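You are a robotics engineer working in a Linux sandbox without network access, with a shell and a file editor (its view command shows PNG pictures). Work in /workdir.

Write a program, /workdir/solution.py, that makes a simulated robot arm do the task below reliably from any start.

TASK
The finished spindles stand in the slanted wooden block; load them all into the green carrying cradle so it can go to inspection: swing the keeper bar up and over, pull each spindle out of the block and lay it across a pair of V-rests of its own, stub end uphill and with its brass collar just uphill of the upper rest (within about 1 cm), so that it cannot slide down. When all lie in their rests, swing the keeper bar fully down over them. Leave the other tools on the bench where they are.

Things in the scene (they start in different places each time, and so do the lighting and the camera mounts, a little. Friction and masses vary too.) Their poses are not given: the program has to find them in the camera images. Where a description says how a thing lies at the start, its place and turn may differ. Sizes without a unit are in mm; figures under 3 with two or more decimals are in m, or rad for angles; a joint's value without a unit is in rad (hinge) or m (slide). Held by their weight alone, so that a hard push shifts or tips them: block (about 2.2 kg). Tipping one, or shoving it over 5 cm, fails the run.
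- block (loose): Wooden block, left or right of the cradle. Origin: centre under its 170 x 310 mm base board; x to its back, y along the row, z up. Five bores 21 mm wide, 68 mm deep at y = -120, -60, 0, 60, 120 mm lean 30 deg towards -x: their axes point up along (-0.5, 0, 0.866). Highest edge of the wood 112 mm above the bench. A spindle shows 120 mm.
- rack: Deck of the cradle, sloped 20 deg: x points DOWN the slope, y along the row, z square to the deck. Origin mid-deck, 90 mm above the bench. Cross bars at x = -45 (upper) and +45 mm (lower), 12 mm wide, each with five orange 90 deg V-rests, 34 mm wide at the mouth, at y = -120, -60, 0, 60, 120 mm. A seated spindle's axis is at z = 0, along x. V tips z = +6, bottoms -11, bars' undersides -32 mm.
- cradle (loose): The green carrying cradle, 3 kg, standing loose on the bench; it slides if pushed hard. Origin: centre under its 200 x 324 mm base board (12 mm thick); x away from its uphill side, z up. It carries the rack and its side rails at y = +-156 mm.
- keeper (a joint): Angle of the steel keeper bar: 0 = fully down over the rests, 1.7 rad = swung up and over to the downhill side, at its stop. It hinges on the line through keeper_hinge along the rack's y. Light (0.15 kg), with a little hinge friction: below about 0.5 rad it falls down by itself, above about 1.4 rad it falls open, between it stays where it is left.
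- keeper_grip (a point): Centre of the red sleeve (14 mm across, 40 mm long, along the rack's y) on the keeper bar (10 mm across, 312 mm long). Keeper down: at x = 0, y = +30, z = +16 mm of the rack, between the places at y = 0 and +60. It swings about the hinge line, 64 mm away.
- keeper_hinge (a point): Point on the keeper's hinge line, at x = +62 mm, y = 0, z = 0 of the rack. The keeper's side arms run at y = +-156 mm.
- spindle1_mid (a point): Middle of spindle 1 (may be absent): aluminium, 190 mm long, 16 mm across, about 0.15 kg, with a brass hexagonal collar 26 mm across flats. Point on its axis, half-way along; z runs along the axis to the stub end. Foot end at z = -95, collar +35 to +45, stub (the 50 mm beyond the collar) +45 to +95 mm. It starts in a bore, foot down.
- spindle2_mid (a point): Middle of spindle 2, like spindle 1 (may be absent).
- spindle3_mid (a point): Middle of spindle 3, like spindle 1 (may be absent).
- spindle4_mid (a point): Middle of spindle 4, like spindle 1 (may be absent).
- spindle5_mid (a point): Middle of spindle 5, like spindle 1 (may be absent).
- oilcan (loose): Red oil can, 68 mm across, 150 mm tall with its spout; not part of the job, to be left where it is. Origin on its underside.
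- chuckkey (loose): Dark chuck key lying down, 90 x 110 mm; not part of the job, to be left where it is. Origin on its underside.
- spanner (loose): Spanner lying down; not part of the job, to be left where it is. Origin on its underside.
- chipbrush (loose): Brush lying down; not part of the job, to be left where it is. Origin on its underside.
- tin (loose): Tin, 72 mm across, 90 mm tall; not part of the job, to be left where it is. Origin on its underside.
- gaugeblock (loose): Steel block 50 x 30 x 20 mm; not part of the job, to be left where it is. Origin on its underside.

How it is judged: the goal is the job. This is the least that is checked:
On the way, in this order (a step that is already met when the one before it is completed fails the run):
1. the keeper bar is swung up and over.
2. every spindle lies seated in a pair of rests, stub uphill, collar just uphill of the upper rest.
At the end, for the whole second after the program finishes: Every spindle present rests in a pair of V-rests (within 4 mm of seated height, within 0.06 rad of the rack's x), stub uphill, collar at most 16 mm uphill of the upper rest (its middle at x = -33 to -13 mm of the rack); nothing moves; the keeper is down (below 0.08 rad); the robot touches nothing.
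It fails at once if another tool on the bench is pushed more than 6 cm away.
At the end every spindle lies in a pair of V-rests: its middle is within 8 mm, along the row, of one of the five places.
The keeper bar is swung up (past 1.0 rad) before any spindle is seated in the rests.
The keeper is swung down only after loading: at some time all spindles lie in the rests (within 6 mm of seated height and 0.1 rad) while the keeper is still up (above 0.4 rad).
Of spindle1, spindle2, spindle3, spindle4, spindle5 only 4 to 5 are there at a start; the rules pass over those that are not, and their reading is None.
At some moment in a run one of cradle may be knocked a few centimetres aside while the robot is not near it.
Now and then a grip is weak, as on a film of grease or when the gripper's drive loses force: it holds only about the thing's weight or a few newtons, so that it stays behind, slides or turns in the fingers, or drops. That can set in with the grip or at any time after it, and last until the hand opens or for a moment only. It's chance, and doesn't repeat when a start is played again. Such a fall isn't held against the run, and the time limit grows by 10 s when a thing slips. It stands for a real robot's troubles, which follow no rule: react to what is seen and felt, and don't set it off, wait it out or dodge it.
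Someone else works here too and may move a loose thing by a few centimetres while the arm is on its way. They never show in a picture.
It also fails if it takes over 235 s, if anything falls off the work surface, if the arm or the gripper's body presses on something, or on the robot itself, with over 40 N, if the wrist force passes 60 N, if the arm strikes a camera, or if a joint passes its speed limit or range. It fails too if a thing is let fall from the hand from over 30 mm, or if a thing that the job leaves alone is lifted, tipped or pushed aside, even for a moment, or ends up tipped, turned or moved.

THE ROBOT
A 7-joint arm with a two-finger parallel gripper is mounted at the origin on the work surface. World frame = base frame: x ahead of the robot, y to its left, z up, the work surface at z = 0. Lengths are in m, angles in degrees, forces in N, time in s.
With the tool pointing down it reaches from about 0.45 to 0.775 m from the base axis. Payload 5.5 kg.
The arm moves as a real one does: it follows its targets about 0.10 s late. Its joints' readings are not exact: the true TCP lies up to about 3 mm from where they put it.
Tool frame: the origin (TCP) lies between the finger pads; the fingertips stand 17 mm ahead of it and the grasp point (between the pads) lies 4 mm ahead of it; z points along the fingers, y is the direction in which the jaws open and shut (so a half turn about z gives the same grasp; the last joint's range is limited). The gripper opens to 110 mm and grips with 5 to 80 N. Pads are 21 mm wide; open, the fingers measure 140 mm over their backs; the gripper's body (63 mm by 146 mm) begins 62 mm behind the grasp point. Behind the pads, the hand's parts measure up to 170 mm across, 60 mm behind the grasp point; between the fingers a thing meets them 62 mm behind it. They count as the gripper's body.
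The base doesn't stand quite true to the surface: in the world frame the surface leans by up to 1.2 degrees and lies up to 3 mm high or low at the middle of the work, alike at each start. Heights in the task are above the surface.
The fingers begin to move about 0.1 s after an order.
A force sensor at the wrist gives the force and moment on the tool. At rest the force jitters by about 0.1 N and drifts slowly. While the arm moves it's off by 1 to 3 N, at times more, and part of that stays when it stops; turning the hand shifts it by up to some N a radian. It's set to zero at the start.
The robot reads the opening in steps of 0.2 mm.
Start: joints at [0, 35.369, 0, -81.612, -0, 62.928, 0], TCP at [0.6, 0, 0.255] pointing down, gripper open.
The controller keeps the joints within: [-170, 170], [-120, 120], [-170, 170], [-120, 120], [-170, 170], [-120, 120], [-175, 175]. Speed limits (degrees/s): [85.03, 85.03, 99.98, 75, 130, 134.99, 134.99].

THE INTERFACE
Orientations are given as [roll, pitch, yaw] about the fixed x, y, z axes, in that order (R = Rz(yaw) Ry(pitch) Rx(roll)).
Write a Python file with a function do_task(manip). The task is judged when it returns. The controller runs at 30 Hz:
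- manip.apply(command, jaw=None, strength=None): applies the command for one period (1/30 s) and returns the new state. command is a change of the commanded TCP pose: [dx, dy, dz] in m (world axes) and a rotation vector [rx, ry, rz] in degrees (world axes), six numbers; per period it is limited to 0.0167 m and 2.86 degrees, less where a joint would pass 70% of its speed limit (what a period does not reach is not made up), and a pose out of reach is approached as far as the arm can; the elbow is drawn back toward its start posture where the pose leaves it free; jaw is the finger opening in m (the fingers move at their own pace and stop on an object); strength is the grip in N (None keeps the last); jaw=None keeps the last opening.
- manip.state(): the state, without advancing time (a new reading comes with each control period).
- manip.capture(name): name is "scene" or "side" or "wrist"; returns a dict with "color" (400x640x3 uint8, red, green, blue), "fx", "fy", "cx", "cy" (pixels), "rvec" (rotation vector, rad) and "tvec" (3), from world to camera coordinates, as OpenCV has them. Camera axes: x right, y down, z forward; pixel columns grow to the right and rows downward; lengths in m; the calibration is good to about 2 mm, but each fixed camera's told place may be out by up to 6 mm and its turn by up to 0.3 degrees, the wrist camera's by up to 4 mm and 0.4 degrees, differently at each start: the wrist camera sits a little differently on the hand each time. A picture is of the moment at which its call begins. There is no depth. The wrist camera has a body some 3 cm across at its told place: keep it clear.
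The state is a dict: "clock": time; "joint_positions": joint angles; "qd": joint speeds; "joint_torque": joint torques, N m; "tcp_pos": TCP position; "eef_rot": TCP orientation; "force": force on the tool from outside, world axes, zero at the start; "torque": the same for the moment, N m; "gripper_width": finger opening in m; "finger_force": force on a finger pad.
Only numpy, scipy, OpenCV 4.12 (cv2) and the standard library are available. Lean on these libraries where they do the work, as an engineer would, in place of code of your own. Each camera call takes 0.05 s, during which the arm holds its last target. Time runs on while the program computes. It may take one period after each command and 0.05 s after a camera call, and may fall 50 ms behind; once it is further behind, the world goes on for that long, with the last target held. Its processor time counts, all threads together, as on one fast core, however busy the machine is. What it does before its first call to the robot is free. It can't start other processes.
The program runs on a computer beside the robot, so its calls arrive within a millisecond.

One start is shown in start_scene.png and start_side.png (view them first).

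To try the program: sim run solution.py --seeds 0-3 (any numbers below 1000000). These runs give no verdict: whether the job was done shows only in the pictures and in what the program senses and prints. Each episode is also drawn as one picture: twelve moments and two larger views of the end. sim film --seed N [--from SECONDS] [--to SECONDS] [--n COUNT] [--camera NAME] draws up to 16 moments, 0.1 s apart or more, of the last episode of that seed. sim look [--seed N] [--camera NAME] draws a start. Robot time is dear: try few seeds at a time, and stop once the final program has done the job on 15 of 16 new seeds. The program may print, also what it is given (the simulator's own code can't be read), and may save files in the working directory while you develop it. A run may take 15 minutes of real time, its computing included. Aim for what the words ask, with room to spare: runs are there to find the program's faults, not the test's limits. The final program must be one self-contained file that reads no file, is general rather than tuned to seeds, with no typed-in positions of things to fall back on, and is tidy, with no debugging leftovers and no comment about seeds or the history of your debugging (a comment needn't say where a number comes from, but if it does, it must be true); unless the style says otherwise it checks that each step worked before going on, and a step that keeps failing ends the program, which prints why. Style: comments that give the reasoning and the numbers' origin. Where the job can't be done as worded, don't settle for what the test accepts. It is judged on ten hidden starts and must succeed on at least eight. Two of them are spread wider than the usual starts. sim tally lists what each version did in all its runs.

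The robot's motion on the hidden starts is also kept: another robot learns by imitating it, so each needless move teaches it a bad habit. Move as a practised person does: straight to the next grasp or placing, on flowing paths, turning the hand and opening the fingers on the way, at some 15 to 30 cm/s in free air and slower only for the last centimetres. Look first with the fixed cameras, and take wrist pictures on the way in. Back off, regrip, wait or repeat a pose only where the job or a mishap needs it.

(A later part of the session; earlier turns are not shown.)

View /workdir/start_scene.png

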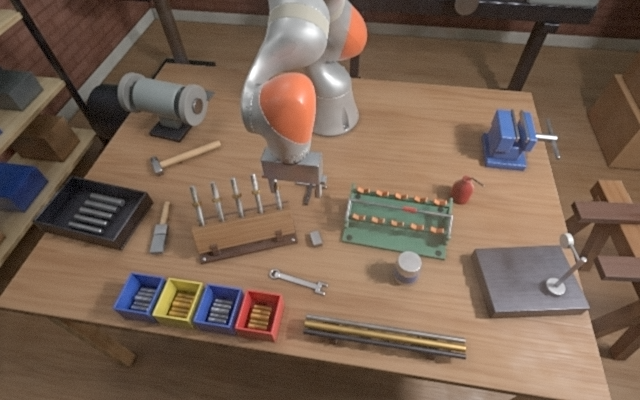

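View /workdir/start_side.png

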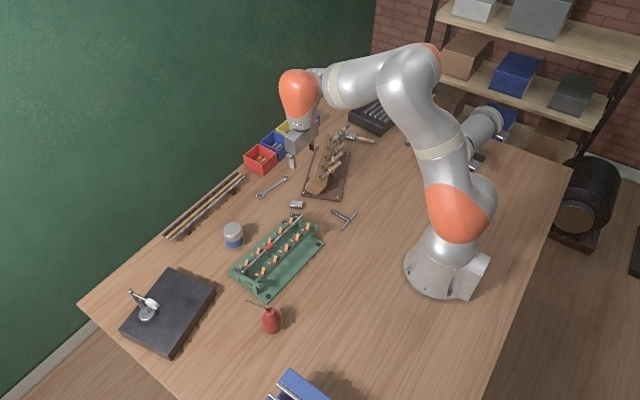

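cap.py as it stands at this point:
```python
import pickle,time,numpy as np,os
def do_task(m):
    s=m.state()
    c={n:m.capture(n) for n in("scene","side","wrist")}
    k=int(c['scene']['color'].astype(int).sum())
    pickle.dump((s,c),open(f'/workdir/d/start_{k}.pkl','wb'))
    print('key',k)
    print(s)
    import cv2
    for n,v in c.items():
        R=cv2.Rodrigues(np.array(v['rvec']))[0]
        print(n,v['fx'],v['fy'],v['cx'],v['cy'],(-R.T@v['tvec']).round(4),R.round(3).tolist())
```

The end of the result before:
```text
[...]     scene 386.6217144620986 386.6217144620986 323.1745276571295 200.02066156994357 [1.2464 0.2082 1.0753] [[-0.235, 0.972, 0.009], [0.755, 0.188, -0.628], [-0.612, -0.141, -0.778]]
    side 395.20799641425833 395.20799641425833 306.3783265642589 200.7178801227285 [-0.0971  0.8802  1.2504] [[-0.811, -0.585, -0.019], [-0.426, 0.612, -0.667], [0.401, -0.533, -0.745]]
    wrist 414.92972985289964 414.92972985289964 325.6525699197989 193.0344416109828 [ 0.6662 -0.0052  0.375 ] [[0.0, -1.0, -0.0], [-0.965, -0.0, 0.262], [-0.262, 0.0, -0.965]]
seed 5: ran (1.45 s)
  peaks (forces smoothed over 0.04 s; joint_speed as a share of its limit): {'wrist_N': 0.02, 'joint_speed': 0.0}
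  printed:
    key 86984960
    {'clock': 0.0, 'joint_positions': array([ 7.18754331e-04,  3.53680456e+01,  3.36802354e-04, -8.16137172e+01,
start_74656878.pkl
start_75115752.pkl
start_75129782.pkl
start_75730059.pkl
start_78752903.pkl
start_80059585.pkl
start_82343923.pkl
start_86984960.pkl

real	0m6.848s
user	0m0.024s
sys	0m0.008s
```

```bash
cd /workdir; sim run cap.py --seeds 0-23 > cap.log; python3 - <<'E'
import re,os,pickle,cv2,numpy as np
t=open('cap.log').read()
for s,k in re.findall(r'seed (\d+):.*?key (\d+)',t,re.S):
    os.rename(f'd/start_{k}.pkl',f'd/s{s}.pkl')
for n,(a,b,c,d) in (('scene',(90,310,120,520)),('side',(90,350,170,430))):
    I=[pickle.load(open(f'd/s{s}.pkl','rb'))[1][n]['color'][a:b,c:d,::-1] for s in range(24)]
    w=4 if n=='scene' else 6
    cv2.imwrite(f'm_{n}.png',np.vstack([np.hstack(I[i:i+w]) for i in range(0,24,w)]))
E
ls d; tail -5 cap.log
```

View /workdir/m_scene.png

View /workdir/m_side.png

```text
s0.pkl
s1.pkl
s10.pkl
s11.pkl
s12.pkl
s13.pkl
s14.pkl
s15.pkl
s16.pkl
s17.pkl
s18.pkl
s19.pkl
s2.pkl
s20.pkl
s21.pkl
s22.pkl
s23.pkl
s3.pkl
s4.pkl
s5.pkl
s6.pkl
s7.pkl
s8.pkl
s9.pkl
           -6.24207386e-01,  4.88645776e-02, -1.57860054e-02]), 'tcp_pos': array([5.99982240e-01, 5.95005697e-06, 2.54501430e-01]), 'eef_rot': array([1.79999673e+02, 8.89807511e-02, 1.79999874e+02]), 'force': array([0., 0., 0.]), 'torque': array([-0.00935754,  0.01332775, -0.00183398]), 'finger_force': 0.0, 'gripper_width': 0.110595}
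    scene 386.6217144620986 386.6217144620986 323.1745276571295 200.02066156994357 [1.236  0.2023 1.0636] [[-0.19, 0.982, 0.003], [0.781, 0.153, -0.605], [-0.594, -0.112, -0.796]]
    side 395.20799641425833 395.20799641425833 306.3783265642589 200.7178801227285 [-0.0625  0.8635  1.2486] [[-0.826, -0.563, -0.013], [-0.424, 0.637, -0.644], [0.371, -0.527, -0.765]]
    wrist 414.92972985289964 414.92972985289964 325.6525699197989 193.0344416109828 [ 0.6662 -0.0052  0.375 ] [[0.0, -1.0, -0.0], [-0.965, -0.0, 0.262], [-0.262, 0.0, -0.965]]
24 run
```

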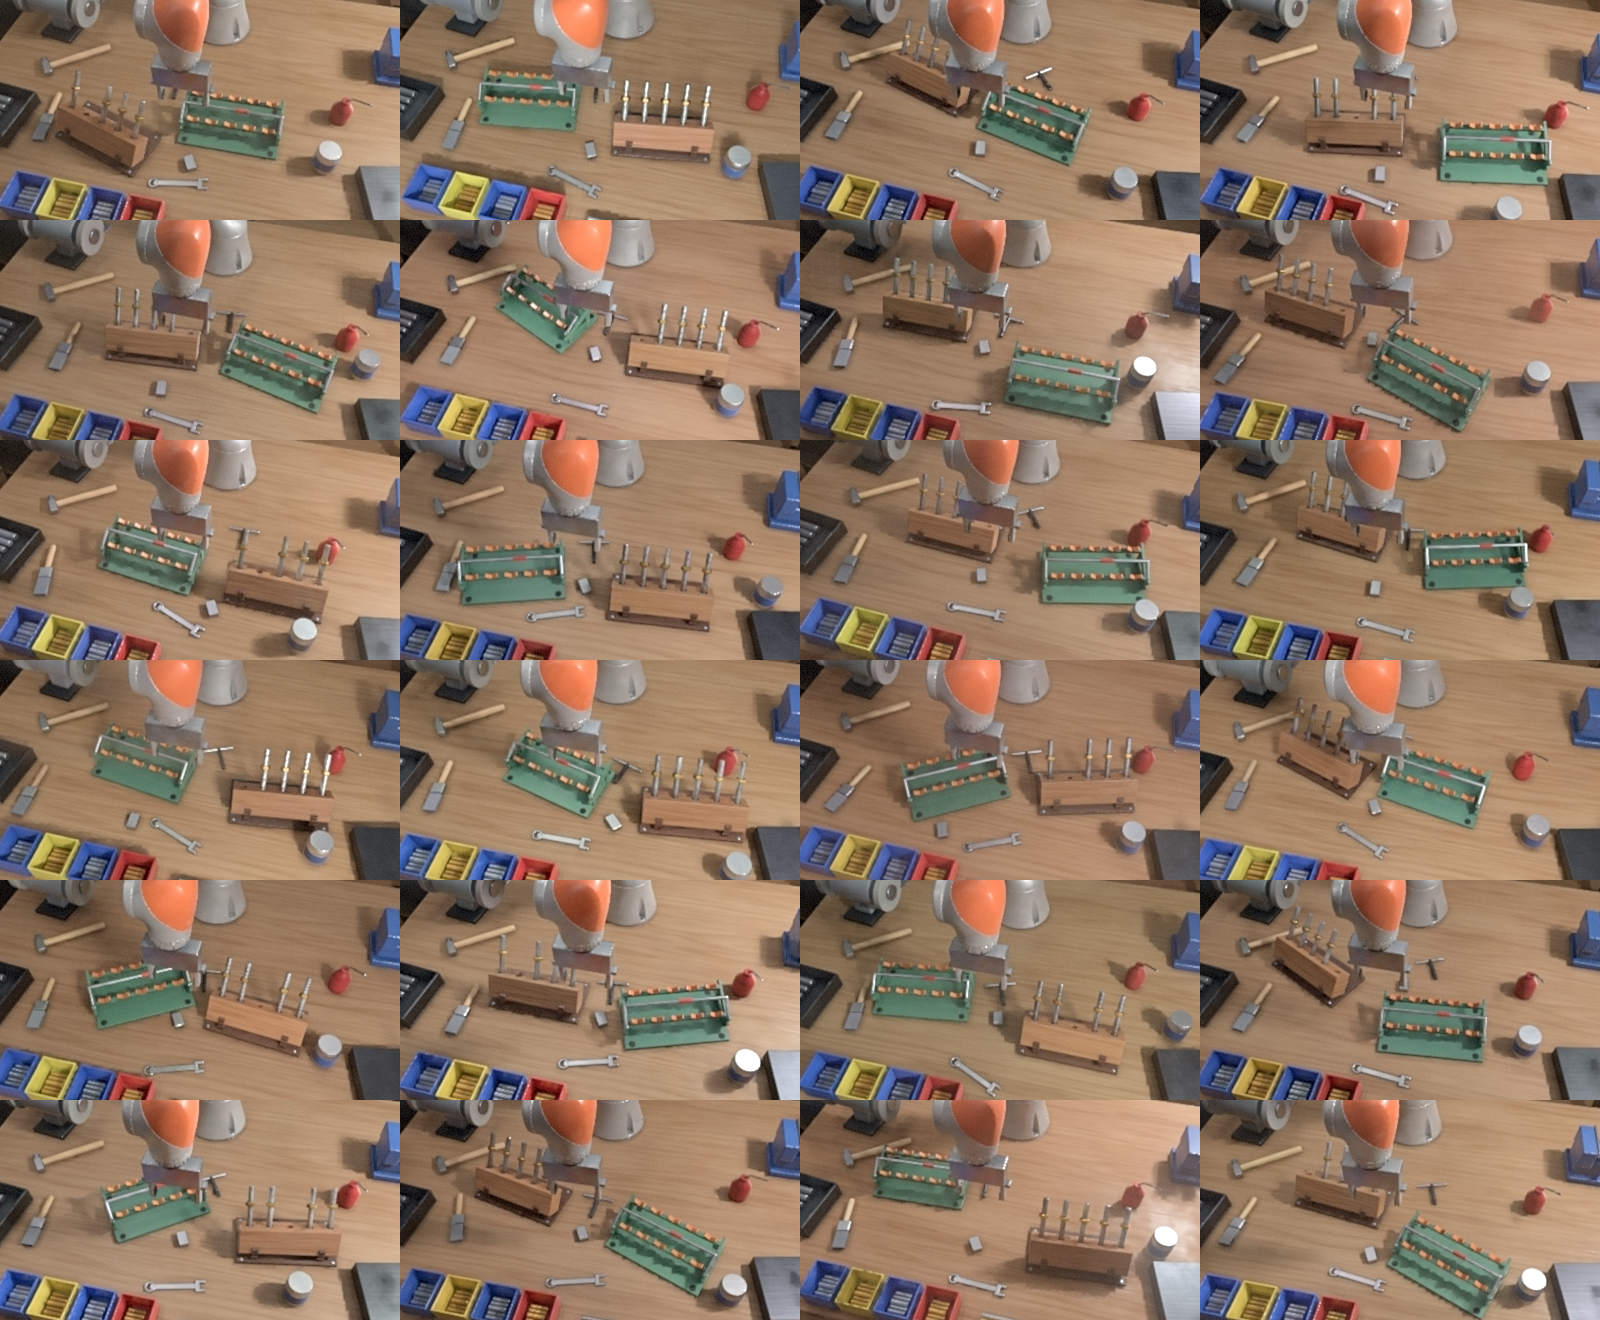

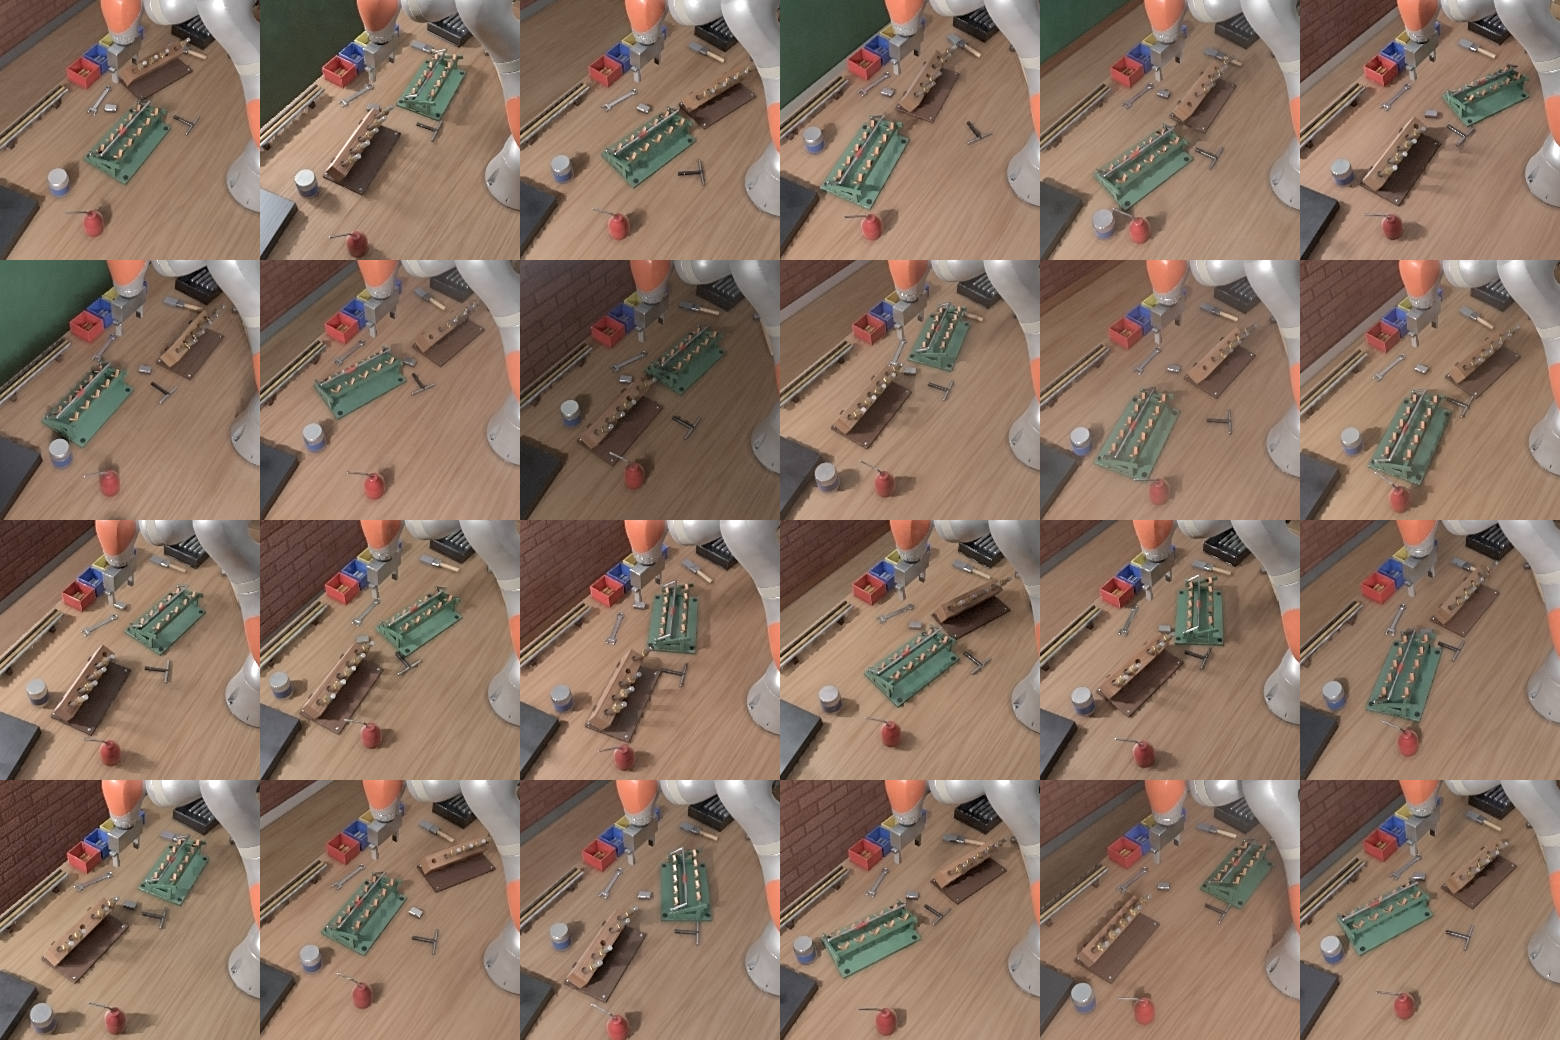

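```bash
cd /workdir; python3 - <<'E'
import pickle,cv2,numpy as np
D=[pickle.load(open(f'd/s{s}.pkl','rb'))[1] for s in range(24)]
z=lambda s,n,a,b,c,d:cv2.resize(D[s][n]['color'][a:b,c:d,::-1],None,fx=4,fy=4,interpolation=cv2.INTER_CUBIC)
cv2.imwrite('m.png',np.vstack([z(9,'scene',160,290,140,500),z(18,'scene',160,290,140,500),np.hstack([z(9,'side',120,290,190,370),z(8,'side',130,300,210,390)])]))
I=[cv2.resize(d['wrist']['color'][:,:,::-1],(400,250),interpolation=cv2.INTER_AREA) for d in D]
cv2.imwrite('m2.png',np.vstack([np.hstack(I[i:i+4]) for i in range(0,20,4)]))
E
```

View /workdir/m.png

View /workdir/m2.png

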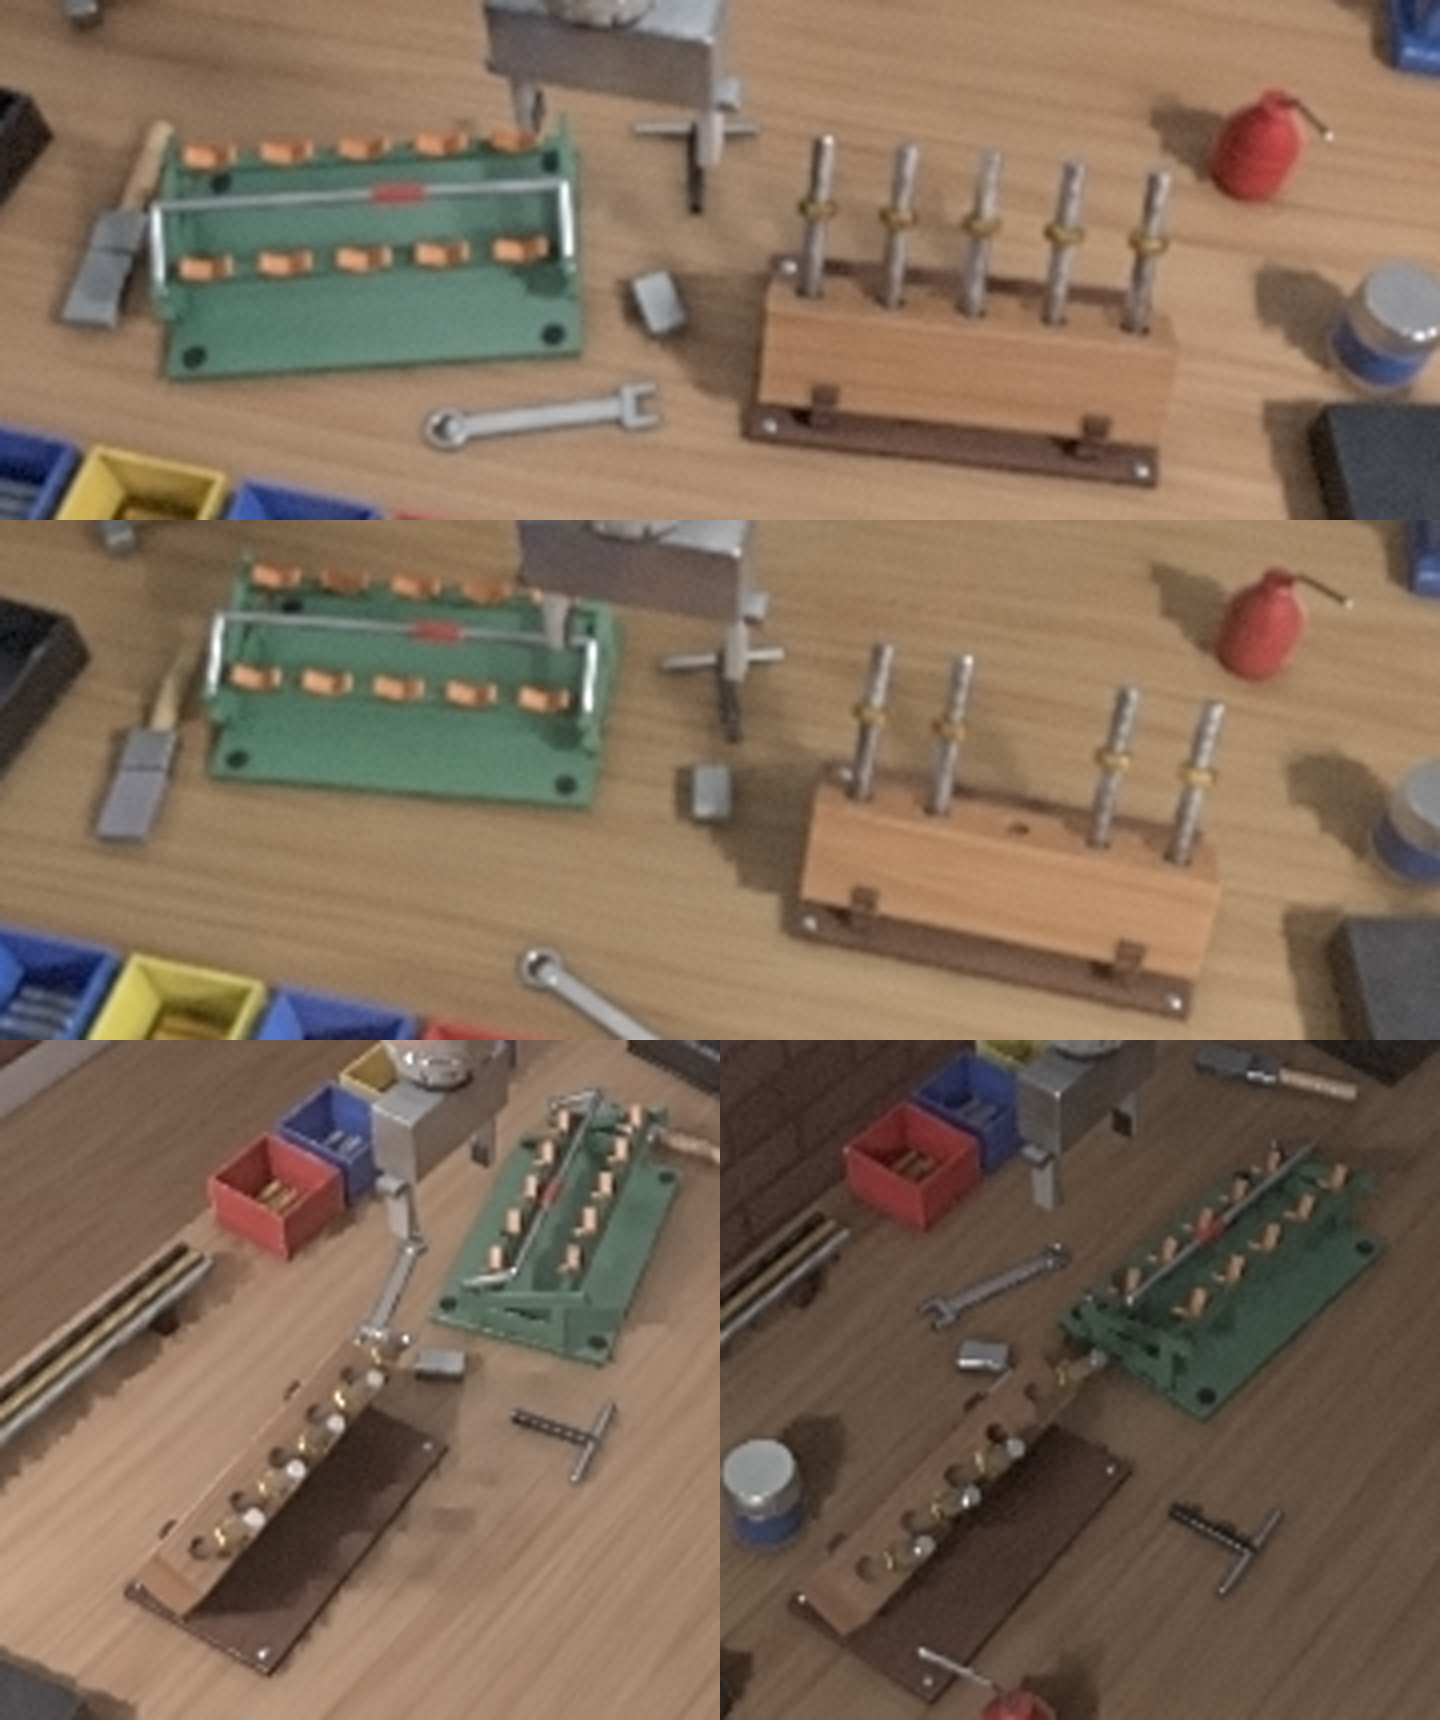

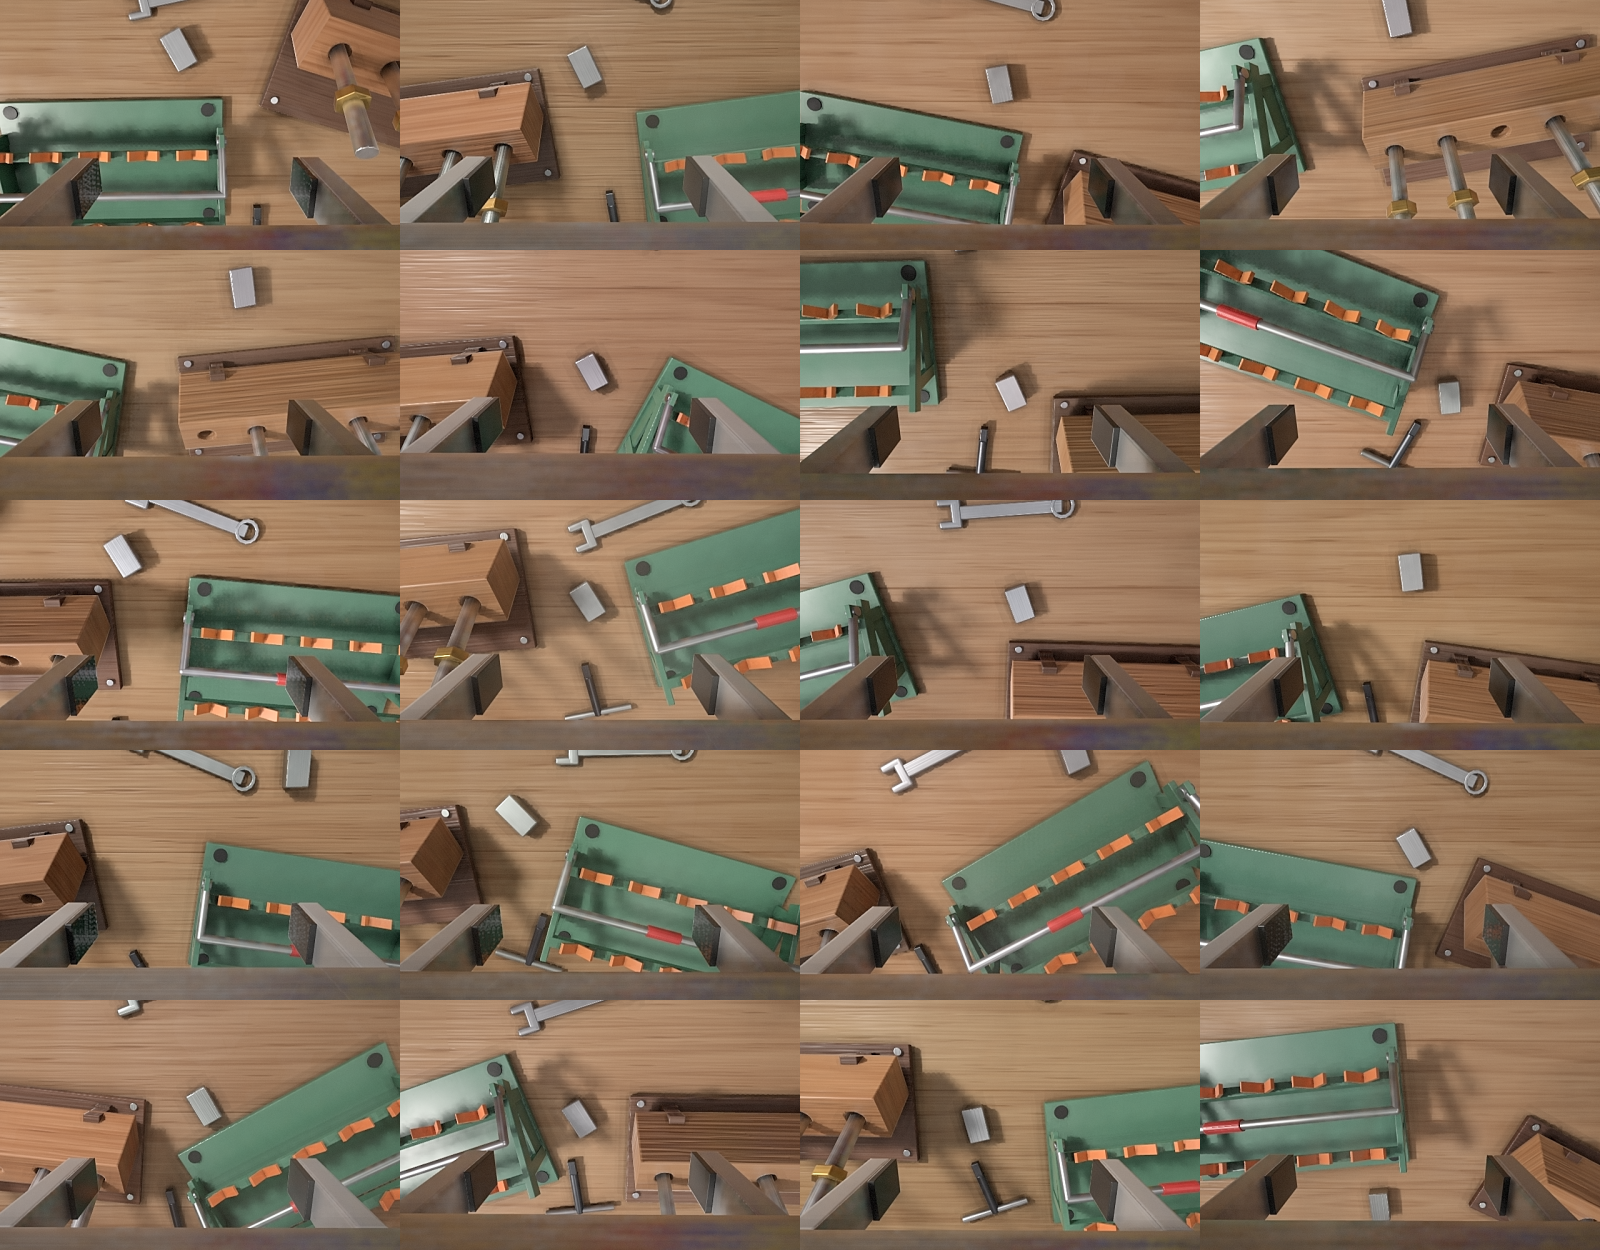

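```bash
cd /workdir; cat > u.py <<'E'
import pickle,cv2,numpy as np
np.set_printoptions(precision=4,suppress=True,linewidth=170)
def load(s): return pickle.load(open(f'd/s{s}.pkl','rb'))
def ray(c,u,v):
    R=cv2.Rodrigues(np.array(c['rvec']))[0];o=-R.T@c['tvec'];d=R.T@[(u-c['cx'])/c['fx'],(v-c['cy'])/c['fy'],1];return o,d/np.linalg.norm(d)
def tri(rs):
    A=sum(np.eye(3)-np.outer(d,d) for o,d in rs);b=sum((np.eye(3)-np.outer(d,d))@o for o,d in rs);return np.linalg.solve(A,b)
def grid(I,w):
    I=list(I);I+=[I[0]*0]*(-len(I)%w);return np.vstack([np.hstack(I[i:i+w]) for i in range(0,len(I),w)])
E
python3 - <<'E'
from u import *
c=load(9)[1]
sc=lambda u,v:ray(c['scene'],140+(u-1.5)/4,160+(v-1.5)/4)
sd=lambda u,v:ray(c['side'],190+(u-1.5)/4,120+(v-1041.5)/4)
pl=lambda r,z:r[0]+r[1]*(z-r[0][2])/r[1][2]
print('screw',tri([sc(788,267),sd(428,1447)]),tri([sc(1142,470),sd(139,1588)]),pl(sc(769,426),.012),pl(sd(262,1652),.012))
print('stub',tri([sc(1160,174),sd(253,1520)]),tri([sc(1073,164),sd(295,1470)]),tri([sc(989,155),sd(335,1422)]),tri([sc(907,147),sd(374,1378)]))
print('bore',tri([sc(1135,326),sd(203,1548)]),tri([sc(1054,318),sd(243,1501)]))
I=[cv2.resize(load(s)[1]['wrist']['color'][220:400,:,::-1],None,fx=2.5,fy=2.5,interpolation=cv2.INTER_CUBIC) for s in (6,7,13)]
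cv2.imwrite('m.png',np.vstack(I))
cv2.imwrite('m2.png',np.vstack([cv2.resize(load(7)[1]['wrist']['color'][:290,:400,::-1],None,fx=4,fy=4,interpolation=cv2.INTER_CUBIC)]))
E
```

View /workdir/m.png

View /workdir/m2.png

```text
screw [0.532  0.1225 0.0075] [0.6481 0.4181 0.0044] [0.6758 0.132  0.012 ] [0.5067 0.4068 0.012 ]
stub [0.5092 0.3824 0.189 ] [0.5151 0.3214 0.1895] [0.5213 0.2613 0.1906] [0.5265 0.2019 0.1902]
bore [0.5789 0.3883 0.0943] [0.5853 0.3288 0.0946]
```

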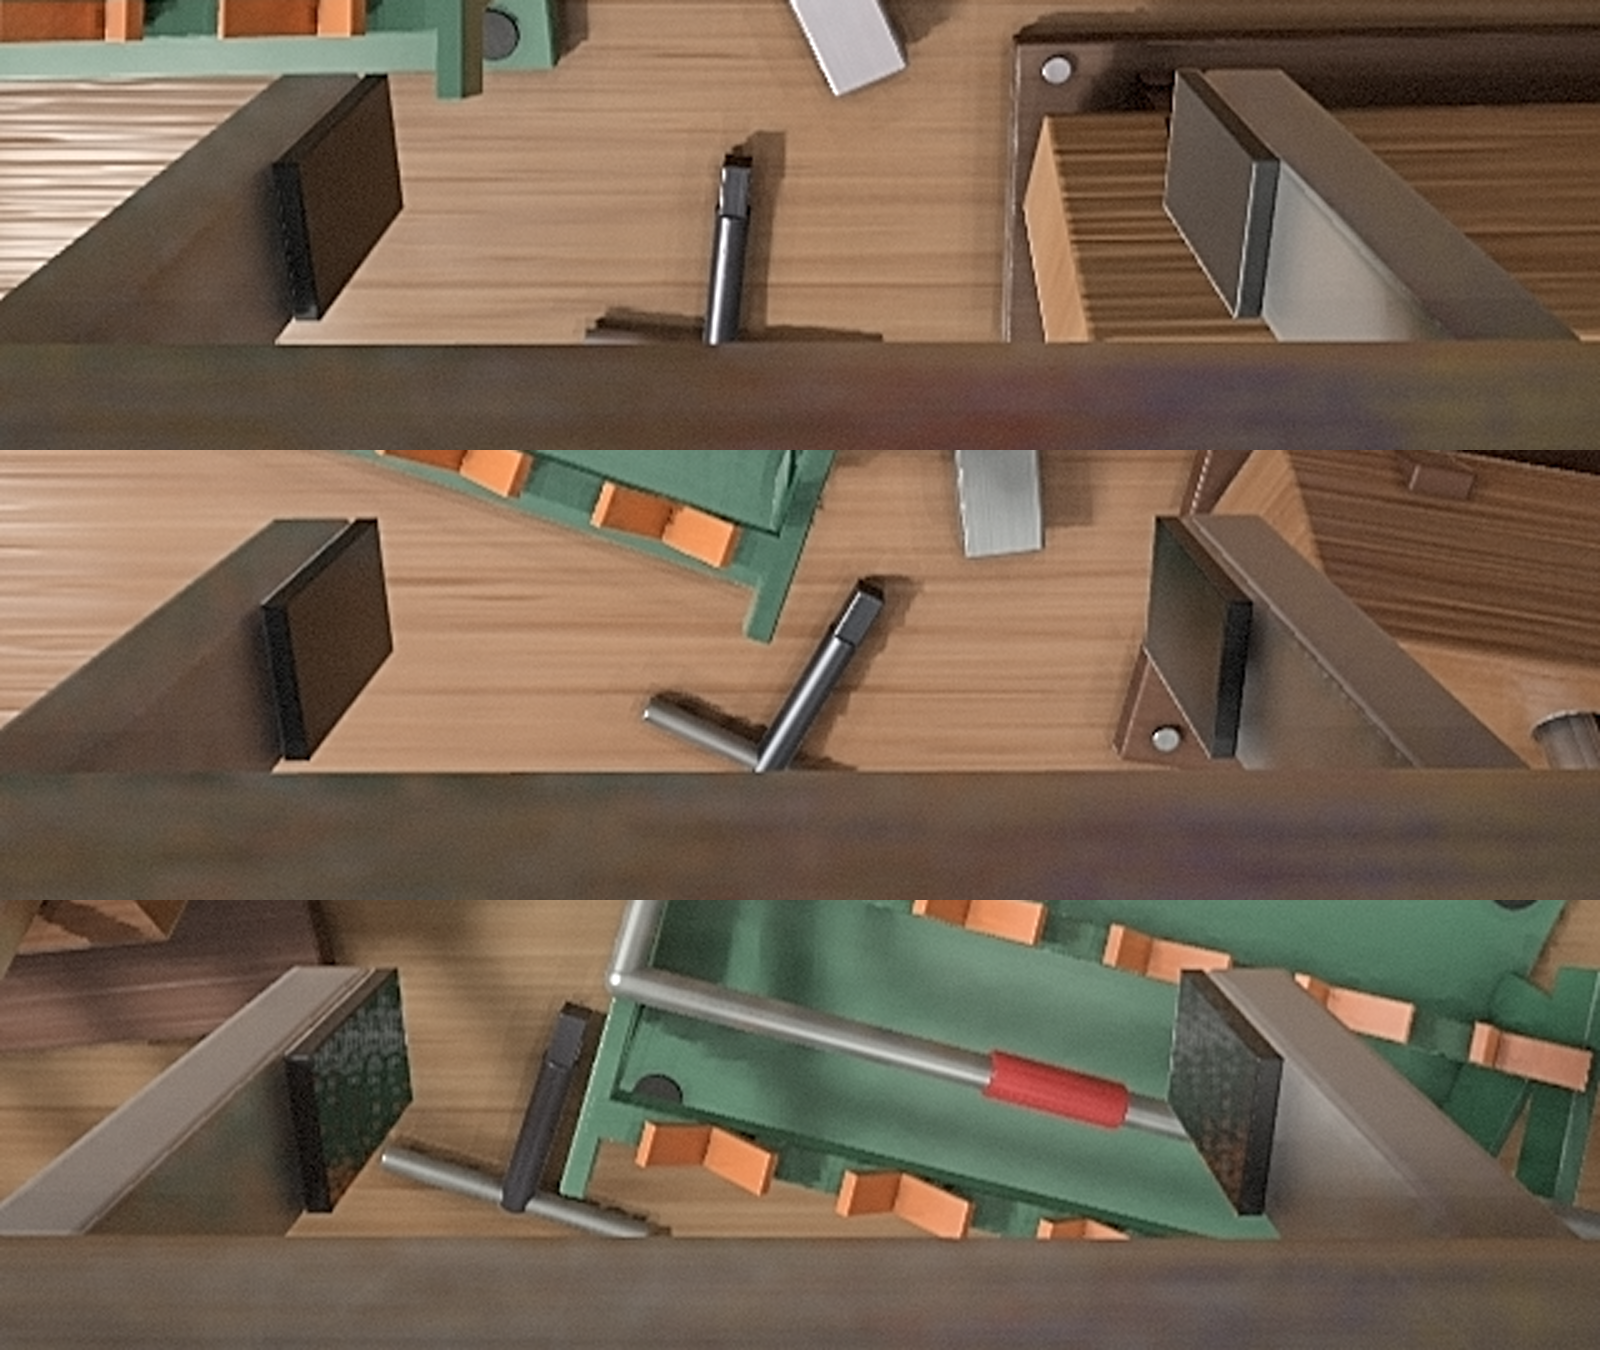

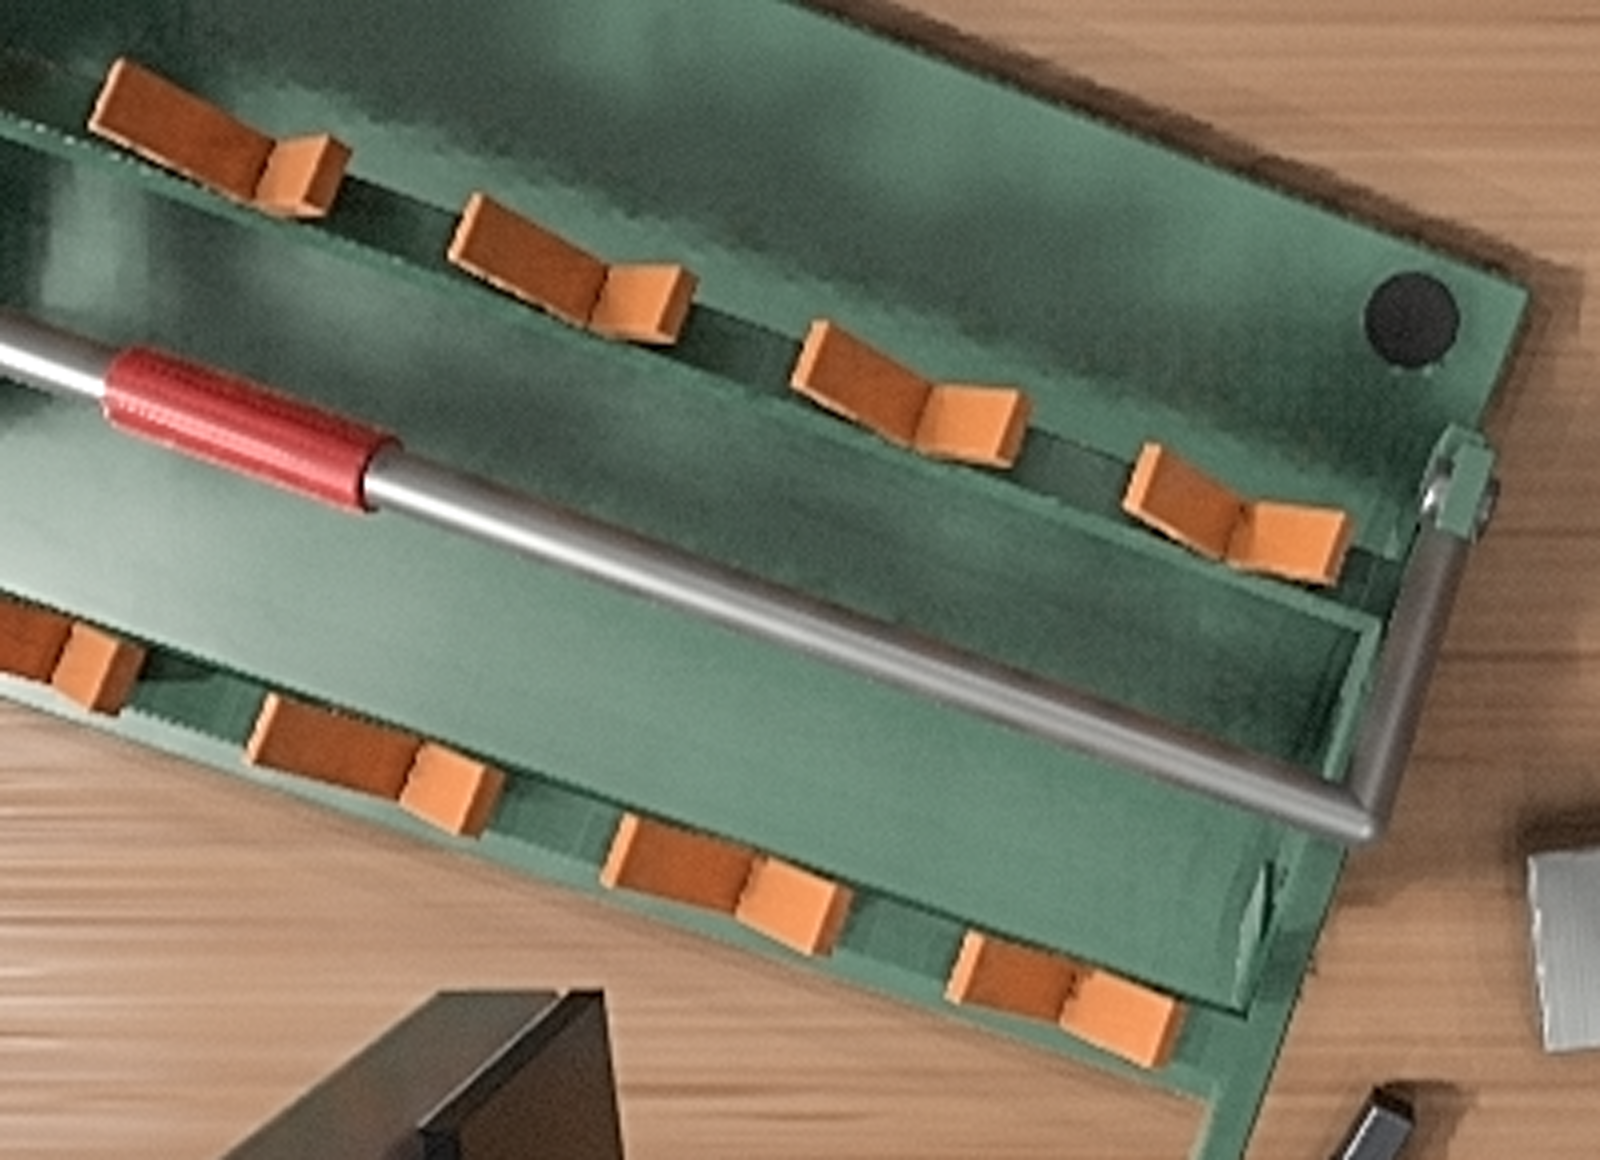

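```bash
cd /workdir; cat > v0.py <<'E'
import numpy as np,cv2
from functools import cached_property
from scipy.spatial.transform import Rotation as Rot
ROW=np.arange(-2,3)*.06
def frame(p=(0,0,0),r=(0,0,0)):
    T=np.eye(4);T[:3,:3]=cv2.Rodrigues(np.array(r,float))[0];T[:3,3]=p;return T
def at(T,p): return np.asarray(p)@T[:3,:3].T+T[:3,3]
RACK=frame((0,0,.09),(0,np.radians(20),0))
class View:
    def __init__(s,c):
        s.rgb=c['color'];s.T=frame(c['tvec'],c['rvec']);s.K=np.array([[c['fx'],0,c['cx']],[0,c['fy'],c['cy']],[0,0,1]]);s.P=s.K@s.T[:3]
        r,g,b=cv2.split(cv2.GaussianBlur(s.rgb,(0,0),.8).astype(np.float32)+8)
        s.f=dict(green=(g-r)/(g+r)/.2,grey=(b-r)/(b+r)/.12,dark=-np.log(r+g+b)/.4)
    def px(s,p):
        q=p@s.P[:,:3].T.astype(p.dtype)+s.P[:,3].astype(p.dtype);return q[...,:2]/q[...,2:]
    def read(s,ch,p):
        return cv2.remap(s.f[ch],s.px(p).astype(np.float32),None,cv2.INTER_LINEAR,borderMode=cv2.BORDER_REPLICATE)
def rim(hx,hy,z,d):
    I=[];O=[]
    for sg in(-1,1):
        for y in np.linspace(-1,1,7)*(hy-.015): I.append((sg*(hx-d),y,z));O.append((sg*(hx+d),y,z))
        for x in np.linspace(-1,1,5)*(hx-.015): I.append((x,sg*(hy-d),z));O.append((x,sg*(hy+d),z))
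    return np.array(I),np.array(O)
def cradle_probes(d):
    v=np.array([(x,y,-.003) for x in(-.045,.045) for y in ROW])
    return [('green',*rim(.1,.162,.012,d)),('green',at(RACK,v+(.018,0,0)),at(RACK,v))]
def block_probes(d):
    a=np.array([-.56,0,.83])
    v=np.array([(0,y,.097)+a*s for s in(.03,.085,.11) for y in ROW])
    return [('dark',*rim(.085,.155,.01,d)),('grey',np.vstack([v,v]),np.vstack([v+(0,.022,0),v-(0,.022,0)]))]
def score(views,probes,poses):
    poses=poses.astype(np.float32);c,s=np.cos(poses[:,2:]),np.sin(poses[:,2:]);tot=0;n=0
    for ch,I,O in probes:
        p=np.vstack([I,O]).astype(np.float32)
        w=np.stack([c*p[:,0]-s*p[:,1]+poses[:,:1],s*p[:,0]+c*p[:,1]+poses[:,1:2],0*c+p[:,2]],-1)
        for v in views:
            f=v.read(ch,w);tot=tot+np.clip(f[:,:len(I)]-f[:,len(I):],-1,1).sum(1);n+=len(I)
    return tot/n
def lattice(c,span,step):
    return np.stack(np.meshgrid(*[np.arange(-a,a+1e-6,b) for a,b in zip(span,step)]),-1).reshape(-1,3)+c
def search(views,pf):
    P=lattice((.58,0,0),(.2,.42,.9),(.02,.02,.15))
    s=score(views,pf(.014),P)
    P=np.vstack([lattice(p,(.008,.008,.05),(.008,.008,.05)) for p in P[np.argsort(-s)[:40]]])
    s=score(views,pf(.008),P)
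    P=np.vstack([lattice(p,(.005,.005,.03),(.0025,.0025,.015)) for p in P[np.argsort(-s)[:3]]])
    s=score(views,pf(.005),P)
    return P[s.argmax()],s.max()
if __name__=='__main__':
    from u import *;import time
    I=[]
    for sd in range(24):
        c=load(sd)[1];t=time.process_time();V=[View(c[n]) for n in('scene','side')]
        a=search(V,cradle_probes);b=search(V,block_probes);print(sd,*a,*b,round(time.process_time()-t,3))
        im=cv2.resize(V[0].rgb[:,:,::-1],None,fx=1,fy=1)
        for (p,_),pf in((a,cradle_probes),(b,block_probes)):
            for ch,i,o in pf(0):
                for q in V[0].px(at(frame((*p[:2],0),(0,0,p[2])),i)): cv2.circle(im,tuple(np.round(q).astype(int)),1,(255,0,255),-1)
        I.append(im[90:310,120:520])
    cv2.imwrite('m.png',grid(I,4))
E
OMP_NUM_THREADS=1 python3 v0.py
```

View /workdir/m.png

```text
0 [0.4945 0.132  0.02  ] 0.4768956 [ 0.6145 -0.257  -0.265 ] 0.33263186 0.164
1 [ 0.5055 -0.2255  0.135 ] 0.42183763 [0.532 0.223 0.135] 0.52855736 0.131
2 [ 0.4825  0.152  -0.2   ] 0.41834167 [ 0.397 -0.228 -0.27 ] 0.47811434 0.128
3 [0.5545 0.323  0.2   ] 0.5740733 [0.5305 0.335  0.2   ] 0.32557398 0.129
4 [ 0.508   0.2895 -0.22  ] 0.43197796 [ 0.48   0.292 -0.23 ] 0.2638817 0.129
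5 [ 0.428 -0.207 -0.43 ] 0.40995693 [0.508 0.327 0.1  ] 0.46447372 0.132
6 [0.6145 0.2575 0.03  ] 0.49748057 [ 0.455 -0.232  0.035] 0.29886544 0.13
7 [ 0.6345  0.137  -0.35  ] 0.39833862 [ 0.4625 -0.288  -0.18  ] 0.43280205 0.125
8 [ 0.525 -0.14  -0.085] 0.35852203 [ 0.552   0.2775 -0.015 ] 0.32308656 0.132
9 [ 0.5975 -0.2055  0.285 ] 0.4325543 [0.5855 0.268  0.115 ] 0.44911906 0.138
10 [0.5025 0.3175 0.265 ] 0.45919287 [0.488 0.28  0.25 ] 0.22674398 0.133
11 [0.4745 0.275  0.25  ] 0.43410665 [ 0.432  -0.1745 -0.135 ] 0.3665025 0.132
12 [ 0.4905 -0.1545 -0.135 ] 0.3803823 [0.5345 0.3055 0.13  ] 0.5107289 0.132
13 [ 0.5   -0.1   -0.265] 0.4103845 [0.5455 0.34   0.1   ] 0.4754895 0.133
14 [ 0.552 -0.097  0.535] 0.4499916 [0.4825 0.325  0.315 ] 0.41256383 0.134
15 [ 0.4855  0.152  -0.18  ] 0.48226428 [ 0.452  -0.2255 -0.35  ] 0.4098684 0.133
16 [ 0.5145 -0.152   0.535 ] 0.4602773 [ 0.5305  0.2455 -0.1   ] 0.33047214 0.131
17 [0.512  0.2505 0.335 ] 0.54858655 [ 0.5   -0.197  0.   ] 0.28890932 0.134
18 [ 0.5175 -0.225   0.13  ] 0.42705745 [ 0.585   0.2855 -0.015 ] 0.35803953 0.126
19 [0.5855 0.16   0.1   ] 0.44892055 [ 0.428 -0.285 -0.465] 0.50519013 0.125
20 [ 0.4775 -0.112   0.6   ] 0.37684223 [0.533  0.3255 0.17  ] 0.4429348 0.128
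21 [ 0.58    0.2705 -0.365 ] 0.41611993 [ 0.4375 -0.2375 -0.23  ] 0.34285492 0.129
22 [ 0.4145 -0.2655  0.035 ] 0.34775078 [0.588 0.308 0.08 ] 0.25700393 0.13
23 [ 0.637  0.228 -0.38 ] 0.40712032 [ 0.423 -0.157 -0.1  ] 0.29856795 0.13
```

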